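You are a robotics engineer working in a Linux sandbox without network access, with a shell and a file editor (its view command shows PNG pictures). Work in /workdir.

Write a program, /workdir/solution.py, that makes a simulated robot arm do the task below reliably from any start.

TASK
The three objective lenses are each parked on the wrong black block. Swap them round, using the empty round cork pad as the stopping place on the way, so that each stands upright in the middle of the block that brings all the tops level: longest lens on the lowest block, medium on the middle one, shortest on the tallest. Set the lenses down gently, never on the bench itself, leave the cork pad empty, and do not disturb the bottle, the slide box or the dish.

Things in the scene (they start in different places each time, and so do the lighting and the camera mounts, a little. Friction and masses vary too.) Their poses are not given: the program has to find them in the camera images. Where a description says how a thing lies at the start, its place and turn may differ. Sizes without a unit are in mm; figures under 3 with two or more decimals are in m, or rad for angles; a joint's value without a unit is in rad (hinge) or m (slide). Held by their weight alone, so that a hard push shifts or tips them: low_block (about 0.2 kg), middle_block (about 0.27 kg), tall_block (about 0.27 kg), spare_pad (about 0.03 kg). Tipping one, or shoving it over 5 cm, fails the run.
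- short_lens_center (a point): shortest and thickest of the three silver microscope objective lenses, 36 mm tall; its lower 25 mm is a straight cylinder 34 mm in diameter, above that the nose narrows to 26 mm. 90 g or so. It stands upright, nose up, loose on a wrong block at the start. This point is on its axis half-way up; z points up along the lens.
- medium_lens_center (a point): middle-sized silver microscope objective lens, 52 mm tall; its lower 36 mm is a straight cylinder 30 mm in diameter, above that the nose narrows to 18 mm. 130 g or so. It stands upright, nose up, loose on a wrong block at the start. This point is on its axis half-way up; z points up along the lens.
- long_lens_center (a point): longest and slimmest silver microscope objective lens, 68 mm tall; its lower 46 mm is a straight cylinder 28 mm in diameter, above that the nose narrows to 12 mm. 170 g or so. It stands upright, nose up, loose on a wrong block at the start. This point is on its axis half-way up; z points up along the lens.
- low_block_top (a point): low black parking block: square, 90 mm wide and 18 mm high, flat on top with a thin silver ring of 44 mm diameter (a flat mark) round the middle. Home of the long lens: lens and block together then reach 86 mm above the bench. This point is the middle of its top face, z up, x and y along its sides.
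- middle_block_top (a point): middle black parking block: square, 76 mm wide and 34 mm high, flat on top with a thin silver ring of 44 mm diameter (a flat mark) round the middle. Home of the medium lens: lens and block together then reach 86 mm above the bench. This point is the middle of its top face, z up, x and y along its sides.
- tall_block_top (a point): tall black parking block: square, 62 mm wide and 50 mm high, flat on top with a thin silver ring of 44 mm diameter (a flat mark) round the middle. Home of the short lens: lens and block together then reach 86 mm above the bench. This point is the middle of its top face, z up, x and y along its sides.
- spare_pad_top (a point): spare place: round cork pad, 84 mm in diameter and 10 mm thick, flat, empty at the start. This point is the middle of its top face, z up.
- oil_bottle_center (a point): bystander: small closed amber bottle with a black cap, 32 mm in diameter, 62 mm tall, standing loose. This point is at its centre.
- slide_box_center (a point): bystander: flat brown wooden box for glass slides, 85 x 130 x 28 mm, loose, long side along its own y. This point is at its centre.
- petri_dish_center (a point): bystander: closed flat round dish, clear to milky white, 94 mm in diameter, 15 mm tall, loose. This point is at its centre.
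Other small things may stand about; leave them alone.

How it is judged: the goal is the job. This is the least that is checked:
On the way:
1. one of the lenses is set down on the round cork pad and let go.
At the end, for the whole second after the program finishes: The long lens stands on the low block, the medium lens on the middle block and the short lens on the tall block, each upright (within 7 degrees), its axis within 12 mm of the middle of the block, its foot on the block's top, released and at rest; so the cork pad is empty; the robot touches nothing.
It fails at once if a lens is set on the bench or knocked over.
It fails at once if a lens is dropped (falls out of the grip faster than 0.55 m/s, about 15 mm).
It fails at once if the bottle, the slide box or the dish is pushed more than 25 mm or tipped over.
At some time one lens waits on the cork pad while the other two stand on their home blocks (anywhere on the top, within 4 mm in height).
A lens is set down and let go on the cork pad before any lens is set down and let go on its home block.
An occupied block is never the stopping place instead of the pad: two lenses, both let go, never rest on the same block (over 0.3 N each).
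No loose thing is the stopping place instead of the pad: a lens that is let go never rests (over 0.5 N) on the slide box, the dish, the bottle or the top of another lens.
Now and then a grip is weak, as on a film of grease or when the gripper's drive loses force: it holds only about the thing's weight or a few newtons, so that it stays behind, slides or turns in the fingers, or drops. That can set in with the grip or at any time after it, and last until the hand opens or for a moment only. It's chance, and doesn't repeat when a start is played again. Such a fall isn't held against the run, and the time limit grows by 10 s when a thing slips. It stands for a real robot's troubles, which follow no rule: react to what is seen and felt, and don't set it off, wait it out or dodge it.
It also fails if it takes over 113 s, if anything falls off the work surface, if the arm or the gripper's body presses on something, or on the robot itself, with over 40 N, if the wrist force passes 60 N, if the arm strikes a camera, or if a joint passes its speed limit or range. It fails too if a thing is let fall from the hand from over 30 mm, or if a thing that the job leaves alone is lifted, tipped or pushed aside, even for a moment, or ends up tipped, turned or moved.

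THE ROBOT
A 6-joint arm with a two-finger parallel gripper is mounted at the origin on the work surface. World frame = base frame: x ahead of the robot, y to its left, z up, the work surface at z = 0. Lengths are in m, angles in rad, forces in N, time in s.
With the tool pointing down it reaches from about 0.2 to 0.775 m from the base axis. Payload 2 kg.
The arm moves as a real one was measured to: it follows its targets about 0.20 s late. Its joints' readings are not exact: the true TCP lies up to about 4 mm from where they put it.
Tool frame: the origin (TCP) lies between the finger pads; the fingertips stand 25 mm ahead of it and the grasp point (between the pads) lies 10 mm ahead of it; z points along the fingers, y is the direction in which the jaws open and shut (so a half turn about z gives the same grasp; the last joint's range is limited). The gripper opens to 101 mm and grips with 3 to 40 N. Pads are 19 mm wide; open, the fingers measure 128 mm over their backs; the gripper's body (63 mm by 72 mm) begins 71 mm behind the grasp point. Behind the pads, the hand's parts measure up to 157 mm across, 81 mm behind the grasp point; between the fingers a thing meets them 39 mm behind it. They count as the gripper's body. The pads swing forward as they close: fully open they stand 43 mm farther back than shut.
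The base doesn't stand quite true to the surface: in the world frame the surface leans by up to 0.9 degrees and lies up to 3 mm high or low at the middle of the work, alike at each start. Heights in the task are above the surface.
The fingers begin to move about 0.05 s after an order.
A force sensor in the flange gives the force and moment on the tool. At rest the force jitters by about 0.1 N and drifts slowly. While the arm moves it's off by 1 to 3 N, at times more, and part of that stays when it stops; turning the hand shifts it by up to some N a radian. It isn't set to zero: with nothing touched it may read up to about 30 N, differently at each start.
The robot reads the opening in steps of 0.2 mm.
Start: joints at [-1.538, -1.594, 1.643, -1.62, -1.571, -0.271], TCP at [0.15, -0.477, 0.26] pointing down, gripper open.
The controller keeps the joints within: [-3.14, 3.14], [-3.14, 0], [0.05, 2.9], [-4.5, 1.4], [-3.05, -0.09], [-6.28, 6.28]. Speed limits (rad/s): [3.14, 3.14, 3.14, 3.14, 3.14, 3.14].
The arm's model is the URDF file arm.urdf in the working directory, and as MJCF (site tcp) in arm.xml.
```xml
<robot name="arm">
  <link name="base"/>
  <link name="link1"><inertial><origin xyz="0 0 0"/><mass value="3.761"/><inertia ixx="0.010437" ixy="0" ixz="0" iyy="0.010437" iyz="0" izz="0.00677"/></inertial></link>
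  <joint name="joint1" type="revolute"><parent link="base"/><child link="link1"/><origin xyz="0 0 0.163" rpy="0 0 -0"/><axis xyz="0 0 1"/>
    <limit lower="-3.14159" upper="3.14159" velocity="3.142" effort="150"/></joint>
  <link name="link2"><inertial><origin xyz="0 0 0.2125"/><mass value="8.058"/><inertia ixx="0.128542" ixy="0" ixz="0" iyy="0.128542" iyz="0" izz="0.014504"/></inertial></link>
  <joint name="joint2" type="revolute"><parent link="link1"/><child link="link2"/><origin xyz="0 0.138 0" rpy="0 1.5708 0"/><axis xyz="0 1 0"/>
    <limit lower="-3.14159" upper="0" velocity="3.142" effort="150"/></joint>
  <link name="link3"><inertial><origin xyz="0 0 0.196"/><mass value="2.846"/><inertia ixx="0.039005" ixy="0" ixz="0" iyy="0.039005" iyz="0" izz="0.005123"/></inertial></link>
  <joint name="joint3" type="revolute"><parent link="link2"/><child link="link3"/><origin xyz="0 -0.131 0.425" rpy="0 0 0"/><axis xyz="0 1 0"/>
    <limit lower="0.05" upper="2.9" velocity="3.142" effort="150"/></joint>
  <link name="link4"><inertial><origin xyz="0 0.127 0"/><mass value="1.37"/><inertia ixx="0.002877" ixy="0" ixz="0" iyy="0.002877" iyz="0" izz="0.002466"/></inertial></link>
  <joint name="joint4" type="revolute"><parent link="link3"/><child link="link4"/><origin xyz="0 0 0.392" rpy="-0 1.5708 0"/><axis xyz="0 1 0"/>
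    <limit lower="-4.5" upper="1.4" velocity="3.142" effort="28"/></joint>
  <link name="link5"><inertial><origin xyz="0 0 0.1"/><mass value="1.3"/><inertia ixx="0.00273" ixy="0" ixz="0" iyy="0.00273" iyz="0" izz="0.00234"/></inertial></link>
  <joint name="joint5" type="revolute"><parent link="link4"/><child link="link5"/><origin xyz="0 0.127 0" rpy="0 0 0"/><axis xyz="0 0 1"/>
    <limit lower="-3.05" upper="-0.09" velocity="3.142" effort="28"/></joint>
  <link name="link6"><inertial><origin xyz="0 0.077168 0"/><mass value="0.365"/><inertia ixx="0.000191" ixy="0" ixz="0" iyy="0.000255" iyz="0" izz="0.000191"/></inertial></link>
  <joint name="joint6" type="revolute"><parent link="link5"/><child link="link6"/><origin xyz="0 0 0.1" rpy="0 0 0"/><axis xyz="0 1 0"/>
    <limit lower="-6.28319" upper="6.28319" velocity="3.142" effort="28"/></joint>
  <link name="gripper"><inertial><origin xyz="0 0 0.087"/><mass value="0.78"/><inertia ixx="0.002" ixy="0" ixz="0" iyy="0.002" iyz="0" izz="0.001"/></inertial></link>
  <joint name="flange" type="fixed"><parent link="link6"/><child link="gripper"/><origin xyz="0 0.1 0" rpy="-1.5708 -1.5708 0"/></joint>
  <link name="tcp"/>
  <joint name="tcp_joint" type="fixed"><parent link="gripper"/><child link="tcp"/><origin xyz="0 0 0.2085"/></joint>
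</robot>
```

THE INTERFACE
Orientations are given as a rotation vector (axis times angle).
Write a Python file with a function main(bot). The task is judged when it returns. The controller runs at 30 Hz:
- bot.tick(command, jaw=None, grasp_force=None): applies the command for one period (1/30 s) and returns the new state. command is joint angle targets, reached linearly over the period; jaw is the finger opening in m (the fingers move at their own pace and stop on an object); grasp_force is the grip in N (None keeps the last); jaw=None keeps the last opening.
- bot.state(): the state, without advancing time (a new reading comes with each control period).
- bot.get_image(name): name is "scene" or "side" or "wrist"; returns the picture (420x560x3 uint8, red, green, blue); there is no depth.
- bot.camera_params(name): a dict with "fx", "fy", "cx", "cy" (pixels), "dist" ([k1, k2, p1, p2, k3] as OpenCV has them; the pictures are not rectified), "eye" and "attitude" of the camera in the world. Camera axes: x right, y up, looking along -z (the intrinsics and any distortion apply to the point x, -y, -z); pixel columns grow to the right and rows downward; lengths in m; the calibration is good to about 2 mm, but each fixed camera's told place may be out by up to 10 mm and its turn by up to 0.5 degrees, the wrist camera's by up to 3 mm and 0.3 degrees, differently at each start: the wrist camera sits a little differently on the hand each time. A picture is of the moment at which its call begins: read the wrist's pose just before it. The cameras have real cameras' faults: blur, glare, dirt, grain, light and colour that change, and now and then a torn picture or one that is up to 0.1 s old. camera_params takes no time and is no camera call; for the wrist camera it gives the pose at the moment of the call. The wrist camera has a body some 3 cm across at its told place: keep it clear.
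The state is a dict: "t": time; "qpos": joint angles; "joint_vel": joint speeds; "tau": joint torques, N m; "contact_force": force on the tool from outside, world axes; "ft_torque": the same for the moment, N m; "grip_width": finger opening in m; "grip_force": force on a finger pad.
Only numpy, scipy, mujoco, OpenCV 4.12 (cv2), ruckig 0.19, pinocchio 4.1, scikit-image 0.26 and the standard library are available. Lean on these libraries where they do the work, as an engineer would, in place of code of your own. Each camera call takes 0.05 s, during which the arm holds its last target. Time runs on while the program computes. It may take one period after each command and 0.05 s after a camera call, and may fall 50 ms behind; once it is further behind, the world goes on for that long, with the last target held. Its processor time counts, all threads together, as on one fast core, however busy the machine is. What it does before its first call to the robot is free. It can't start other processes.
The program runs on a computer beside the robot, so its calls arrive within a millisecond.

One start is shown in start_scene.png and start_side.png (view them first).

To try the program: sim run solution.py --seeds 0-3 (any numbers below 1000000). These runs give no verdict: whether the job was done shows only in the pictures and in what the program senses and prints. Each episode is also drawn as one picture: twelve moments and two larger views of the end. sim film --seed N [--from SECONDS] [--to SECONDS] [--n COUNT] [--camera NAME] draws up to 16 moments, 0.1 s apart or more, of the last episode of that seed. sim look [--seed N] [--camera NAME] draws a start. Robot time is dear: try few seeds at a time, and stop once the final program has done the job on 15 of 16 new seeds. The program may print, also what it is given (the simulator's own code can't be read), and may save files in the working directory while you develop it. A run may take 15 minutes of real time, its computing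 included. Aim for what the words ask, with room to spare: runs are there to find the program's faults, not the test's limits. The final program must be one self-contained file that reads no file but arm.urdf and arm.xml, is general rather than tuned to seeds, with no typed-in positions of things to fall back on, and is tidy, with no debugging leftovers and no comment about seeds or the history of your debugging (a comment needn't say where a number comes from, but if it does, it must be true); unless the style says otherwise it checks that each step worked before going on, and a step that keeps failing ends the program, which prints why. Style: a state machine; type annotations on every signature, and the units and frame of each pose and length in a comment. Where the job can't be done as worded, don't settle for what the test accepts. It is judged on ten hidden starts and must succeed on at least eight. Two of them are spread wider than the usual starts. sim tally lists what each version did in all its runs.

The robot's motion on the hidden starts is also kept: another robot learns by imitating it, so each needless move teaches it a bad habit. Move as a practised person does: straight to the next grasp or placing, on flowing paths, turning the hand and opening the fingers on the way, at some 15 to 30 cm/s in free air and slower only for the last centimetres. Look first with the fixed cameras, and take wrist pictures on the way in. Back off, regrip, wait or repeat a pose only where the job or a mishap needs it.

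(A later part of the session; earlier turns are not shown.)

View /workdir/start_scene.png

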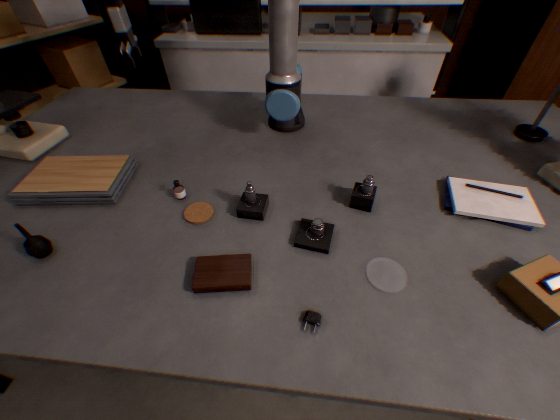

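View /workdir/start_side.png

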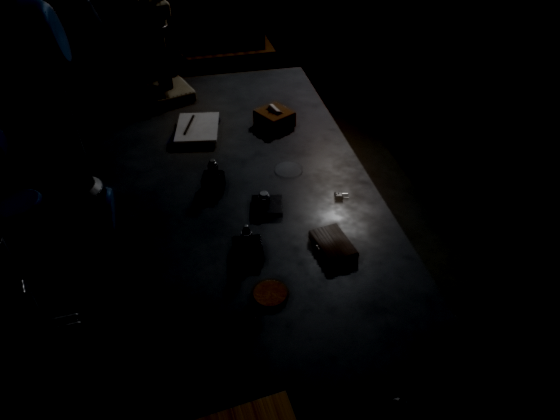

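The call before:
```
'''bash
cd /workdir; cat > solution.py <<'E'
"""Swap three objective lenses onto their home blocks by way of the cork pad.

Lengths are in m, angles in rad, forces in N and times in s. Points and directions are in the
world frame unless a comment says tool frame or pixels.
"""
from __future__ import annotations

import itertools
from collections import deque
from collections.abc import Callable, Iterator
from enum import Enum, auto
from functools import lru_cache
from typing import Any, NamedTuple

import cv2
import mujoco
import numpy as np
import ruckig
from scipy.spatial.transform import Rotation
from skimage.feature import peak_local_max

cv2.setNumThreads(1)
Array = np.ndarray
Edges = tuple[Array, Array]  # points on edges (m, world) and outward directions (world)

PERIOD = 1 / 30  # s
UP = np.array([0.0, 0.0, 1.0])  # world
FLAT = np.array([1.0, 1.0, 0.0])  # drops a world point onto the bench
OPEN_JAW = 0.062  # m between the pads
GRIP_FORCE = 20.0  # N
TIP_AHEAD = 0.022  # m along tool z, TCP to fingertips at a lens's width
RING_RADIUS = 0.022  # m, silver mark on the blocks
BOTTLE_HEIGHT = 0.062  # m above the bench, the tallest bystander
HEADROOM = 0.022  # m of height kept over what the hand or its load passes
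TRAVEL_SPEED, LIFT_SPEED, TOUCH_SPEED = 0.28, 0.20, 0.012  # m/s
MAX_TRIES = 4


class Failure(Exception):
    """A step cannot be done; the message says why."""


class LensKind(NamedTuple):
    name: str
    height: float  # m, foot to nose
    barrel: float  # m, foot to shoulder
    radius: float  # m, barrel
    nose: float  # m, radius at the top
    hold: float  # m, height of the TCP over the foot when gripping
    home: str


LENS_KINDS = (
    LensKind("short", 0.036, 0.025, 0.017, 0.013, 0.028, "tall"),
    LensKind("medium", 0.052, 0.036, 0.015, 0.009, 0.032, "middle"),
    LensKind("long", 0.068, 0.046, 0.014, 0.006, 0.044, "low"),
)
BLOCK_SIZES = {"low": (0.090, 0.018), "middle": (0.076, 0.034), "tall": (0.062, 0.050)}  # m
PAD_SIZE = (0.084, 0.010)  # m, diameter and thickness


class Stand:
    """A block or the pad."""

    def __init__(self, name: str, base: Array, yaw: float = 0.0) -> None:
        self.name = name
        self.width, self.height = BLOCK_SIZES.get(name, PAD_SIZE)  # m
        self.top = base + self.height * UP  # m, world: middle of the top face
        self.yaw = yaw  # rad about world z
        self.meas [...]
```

View /workdir/pics/t.png

```text
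0 0.12 [('short', 'low', [0.56, 0.09]), ('long', 'middle', [0.53, 0.36]), ('medium', 'tall', [0.54, -0.36])] [ 0.562 -0.058] 0.71 [ 0.465 -0.33 ]
1 0.10 [('short', 'low', [0.59, 0.34]), ('long', 'middle', [0.56, -0.08]), ('medium', 'tall', [0.66, 0.15])] [ 0.683 -0.248] 0.7 [ 0.475 -0.345]
2 0.10 [('short', 'low', [0.69, 0.09]), ('long', 'middle', [0.48, -0.12]), ('medium', 'tall', [0.62, -0.14])] [0.573 0.167] 0.73 [ 0.475 -0.275]
3 0.10 [('short', 'low', [0.61, -0.01]), ('long', 'middle', [0.41, -0.15]), ('medium', 'tall', [0.61, -0.24])] [0.439 0.338] 0.62 [ 0.48  -0.305]
4 0.09 [('short', 'low', [0.49, 0.33]), ('long', 'middle', [0.59, -0.07]), ('medium', 'tall', [0.53, -0.24])] [0.586 0.146] 0.75 [ 0.405 -0.355]
5 0.07 [('short', 'low', [0.57, -0.09]), ('long', 'middle', [0.71, 0.08]), ('medium', 'tall', [0.58, 0.33])] [ 0.429 -0.091] 0.67 [ 0.485 -0.32 ]
6 0.11 [('short', 'low', [0.47, -0.19]), ('long', 'middle', [0.6, 0.17]), ('medium', 'tall', [0.59, -0.1])] [0.454 0.249] 0.68 [ 0.475 -0.31 ]
7 0.09 [('short', 'low', [0.56, -0.08]), ('long', 'middle', [0.53, 0.18]), ('medium', 'tall', [0.4, 0.27])] [ 0.568 -0.279] 0.69 [ 0.445 -0.35 ]
8 0.12 [('short', 'low', [0.44, -0.05]), ('long', 'middle', [0.57, 0.1]), ('medium', 'tall', [0.64, -0.3])] [0.426 0.237] 0.67 [ 0.435 -0.285]
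9 0.08 [('short', 'low', [0.46, 0.18]), ('long', 'middle', [0.68, 0.18]), ('medium', 'tall', [0.62, -0.3])] [ 0.462 -0.026] 0.69 [ 0.455 -0.295]
10 0.10 [('medium', 'low', [0.54, 0.0]), ('short', 'middle', [0.42, -0.09]), ('long', 'tall', [0.55, 0.25])] [ 0.68  -0.207] 0.71 [ 0.445 -0.345]
11 0.10 [('medium', 'low', [0.6, -0.06]), ('short', 'middle', [0.5, 0.22]), ('long', 'tall', [0.51, 0.02])] [ 0.504 -0.348] 0.71 [ 0.395 -0.345]
12 0.07 [('short', 'low', [0.51, 0.07]), ('long', 'middle', [0.43, 0.4]), ('medium', 'tall', [0.58, -0.24])] [0.627 0.138] 0.75 [ 0.49  -0.285]
13 0.09 [('short', 'low', [0.47, 0.3]), ('long', 'middle', [0.7, 0.13]), ('medium', 'tall', [0.59, -0.13])] [ 0.643 -0.3  ] 0.7 [ 0.445 -0.32 ]
14 0.09 [('short', 'low', [0.53, 0.02]), ('long', 'middle', [0.45, -0.14]), ('medium', 'tall', [0.47, 0.26])] [ 0.666 -0.125] 0.74 [ 0.455 -0.315]
15 0.08 [('short', 'low', [0.57, 0.0]), ('long', 'middle', [0.51, 0.41]), ('medium', 'tall', [0.45, 0.03])] [ 0.508 -0.141] 0.73 [ 0.445 -0.32 ]
16 0.09 [('short', 'low', [0.5, -0.02]), ('long', 'middle', [0.52, -0.27]), ('medium', 'tall', [0.59, 0.31])] [0.61 0.1 ] 0.76 [ 0.41 -0.32]
17 0.11 [('short', 'low', [0.6, -0.14]), ('long', 'middle', [0.43, -0.11]), ('medium', 'tall', [0.61, 0.21])] [0.525 0.015] 0.74 [ 0.46 -0.28]
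18 0.08 [('short', 'low', [0.39, 0.2]), ('long', 'middle', [0.59, -0.22]), ('medium', 'tall', [0.57, -0.01])] [0.688 0.067] 0.78 [ 0.43 -0.28]
19 0.10 [('short', 'low', [0.54, 0.28]), ('long', 'middle', [0.45, -0.14]), ('medium', 'tall', [0.62, -0.31])] [0.62  0.017] 0.73 [ 0.43 -0.31]
20 0.10 [('short', 'low', [0.54, -0.36]), ('long', 'middle', [0.59, 0.02]), ('medium', 'tall', [0.43, -0.04])] [0.597 0.191] 0.76 [ 0.4   -0.325]
21 0.08 [('short', 'low', [0.52, 0.07]), ('long', 'middle', [0.55, -0.27]), ('medium', 'tall', [0.65, 0.15])] [0.574 0.295] 0.73 [ 0.425 -0.295]
seed 0: ran (31.45 s, 0.1 s of it while the program computed)
  peaks (forces smoothed over 0.04 s; joint_speed as a share of its limit): {'wrist_N': 16.15, 'joint_speed': 0.18}
      0.2 s  short lens on low, long lens on middle, medium lens on tall
      7.4 s  gap -2.1
      7.5 s  medium lens stands on pad, 0.4 mm from the middle
     13.7 s  gap 0.5
     13.8 s  short lens stands on tall, 0.4 mm from the middle
     22.0 s  gap -0.7
     22.1 s  long lens stands on low, 0.4 mm from the middle
     29.0 s  gap 0.4
     29.1 s  medium lens stands on middle, 0.6 mm from the middle
seed 0 drawn, picture: /workdir/pics/film_25_0.png
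2.00 fit_block ['tall'] [0.56, [563.2, -350.3, 49.2], -0.49]
2.00 fit_standing ['medium'] [0.38, [558.8, -351.1, 49.2], 0.0]
2.22 fit_block ['tall'] [0.6, [560.8, -352.4, 50.0], -0.49]
2.22 fit_standing ['medium'] [0.39, [562.8, -350.8, 50.0], 0.0]
2.43 fit_block ['tall'] [0.87, [558.2, -353.2, 50.0], -0.47]
2.43 fit_standing ['medium'] [0.5, [560.6, -351.6, 50.0], 0.0]
2.65 fit_block ['tall'] [0.85, [558.2, -353.2, 50.0], -0.47]
2.65 fit_standing ['medium'] [0.51, [561.0, -352.0, 50.0], 0.0]
3.43 approach [] State.GRIP
3.77 sight_hold [] [0.42, [[-1.1, 0.0, 33.3], 0.0]]
3.77 grip [] State.CARRY
4.25 sight_hold [] [0.44, [[-1.1, -1.0, 33.3], 0.0]]
5.40 sight_hold [] [0.4, [[-1.1, -1.0, 34.3], 0.0]]
5.40 fit_pad [] [0.63, [569.3, -55.9, 10.0], 0.0]
5.62 sight_hold [] [0.39, [[-1.1, -1.0, 34.3], 0.0]]
5.62 fit_pad [] [0.57, [570.3, -43.4, 10.0], 0.0]
5.83 sight_hold [] [0.38, [[-3.1, 0.0, 30.2], 0.1]]
5.83 fit_pad [] [0.52, [570.3, -54.9, 10.0], 0.0]
6.05 sight_hold [] [0.38, [[-1.1, -1.0, 34.3], 0.0]]
6.05 fit_pad [] [0.43, [571.8, -51.4, 10.0], 0.0]
7.37 carry [] State.RELEASE
7.53 fit_standing ['medium'] [0.35, [572.2, -51.4, 7.9], 0.0]
7.53 release [] State.CHOOSE
7.53 choose [] State.APPROACH
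8.45 fit_block ['low'] [0.52, [564.9, 94.1, 15.8], -0.42]
8.45 fit_standing ['short'] [0.41, [560.8, 88.3, 18.0], 0.0]
8.67 fit_block ['low'] [0.63, [564.8, 94.0, 17.2], -0.45]
8.67 fit_standing ['short'] [0.48, [559.6, 92.4, 17.2], 0.0]
8.88 fit_block ['low'] [0.72, [563.9, 95.2, 15.0], -0.45]
8.88 fit_standing ['short'] [0.5, [559.9, 90.8, 16.1], 0.0]
9.63 approach [] State.GRIP
9.93 sight_hold [] [0.42, [[-1.1, 0.0, 29.3], 0.0]]
9.93 grip [] State.CARRY
10.42 sight_hold [] [0.4, [[0.9, 0.0, 26.3], 0.0]]
12.07 sight_hold [] [0.36, [[-1.1, 0.0, 31.3], 0.0]]
12.07 fit_block ['tall'] [0.73, [558.3, -357.4, 51.5], -0.49]
12.28 sight_hold [] [0.38, [[-0.1, 0.0, 29.3], 0.0]]
12.28 fit_block ['tall'] [0.67, [558.0, -363.8, 50.8], -0.49]
12.50 sight_hold [] [0.37, [[-0.1, 0.0, 29.3], 0.0]]
12.50 fit_block ['tall'] [0.76, [558.1, -353.8, 52.3], -0.47]
12.72 sight_hold [] [0.38, [[-1.1, 0.0, 30.3], 0.0]]
12.72 fit_block ['tall'] [0.72, [557.4, -352.3, 48.5], -0.49]
13.67 carry [] State.RELEASE
13.83 fit_standing ['short'] [0.45, [557.8, -352.3, 50.9], 0.0]
13.83 release [] State.CHOOSE
13.83 choose [] State.APPROACH
16.92 fit_block ['middle'] [0.74, [538.8, 358.9, 33.2], 0.24]
16.92 fit_standing ['long'] [0.31, [532.4, 370.9, 33.2], 0.0]
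17.13 fit_block ['middle'] [0.82, [538.0, 360.1, 29.5], 0.24]
17.13 fit_standing ['long'] [0.45, [532.0, 374.1, 31.4], 0.0]
17.35 fit_block ['middle'] [0.95, [538.4, 361.0, 31.4], 0.23]
17.35 fit_standing ['long'] [0.55, [532.4, 373.0, 31.4], 0.0]
18.20 approach [] State.GRIP
18.57 sight_hold [] [0.42, [[-1.2, -1.0, 45.4], 0.0]]
18.57 grip [] State.CARRY
19.05 sight_hold [] [0.41, [[-0.2, -1.0, 44.4], 0.0]]
20.20 sight_hold [] [0.37, [[0.8, -1.0, 43.4], 0.0]]
20.20 fit_block ['low'] [0.83, [565.9, 82.6, 17.6], -0.51]
20.42 sight_hold [] [0.39, [[0.8, -1.0, 43.4], 0.0]]
20.42 fit_block ['low'] [0.73, [567.2, 86.8, 15.4], -0.49]
20.63 sight_hold [] [0.37, [[0.8, -1.0, 43.4], 0.0]]
20.63 fit_block ['low'] [0.71, [567.2, 89.8, 16.9], -0.56]
20.85 sight_hold [] [0.38, [[0.8, -1.0, 43.4], 0.0]]
20.85 fit_block ['low'] [0.78, [565.3, 94.8, 16.9], -0.48]
21.97 carry [] State.RELEASE
22.13 fit_standing ['long'] [0.44, [565.2, 95.2, 16.1], 0.0]
22.13 release [] State.CHOOSE
22.13 choose [] State.APPROACH
23.22 fit_pad [] [0.6, [570.3, -54.9, 7.9], 0.0]
23.22 fit_standing ['medium'] [0.3, [572.7, -53.3, 7.9], 0.0]
23.43 fit_pad [] [0.63, [569.8, -54.4, 7.9], 0.0]
23.43 fit_standing ['medium'] [0.32, [571.8, -49.2, 7.9], 0.0]
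23.65 fit_pad [] [0.71, [570.8, -57.9, 7.9], 0.0]
23.65 fit_standing ['medium'] [0.33, [573.2, -53.9, 7.9], 0.0]
23.87 fit_pad [] [0.62, [569.3, -54.4, 7.9], 0.0]
23.87 fit_standing ['medium'] [0.38, [572.5, -50.8, 7.9], 0.0]
24.08 fit_pad [] [0.63, [569.3, -54.4, 7.9], 0.0]
24.08 fit_standing ['medium'] [0.4, [572.5, -50.8, 7.9], 0.0]
24.87 approach [] State.GRIP
25.20 sight_hold [] [0.39, [[0.9, 1.0, 57.3], 0.0]]
25.20 grip [] State.CARRY
25.68 sight_hold [] [0.39, [[0.9, 0.0, 30.3], 0.0]]
27.33 sight_hold [] [0.46, [[3.3, -1.0, 34.2], -0.1]]
27.33 fit_block ['middle'] [0.85, [536.6, 365.6, 30.6], 0.25]
27.55 sight_hold [] [0.45, [[-1.1, -1.0, 33.3], 0.0]]
27.55 fit_block ['middle'] [0.87, [538.4, 364.7, 31.4], 0.21]
27.77 sight_hold [] [0.46, [[1.6, -1.0, 37.2], -0.1]]
27.77 fit_block ['middle'] [0.88, [537.8, 360.6, 29.9], 0.23]
27.98 sight_hold [] [0.46, [[1.6, -1.0, 37.2], -0.1]]
27.98 fit_block ['middle'] [0.88, [537.8, 360.6, 29.9], 0.23]
28.97 carry [] State.RELEASE
29.13 fit_standing ['medium'] [0.54, [537.4, 361.0, 30.3], 0.0]
29.13 release [] State.CHOOSE
29.13 choose [] State.WITHDRAW
30.05 withdraw [] State.DONE
```

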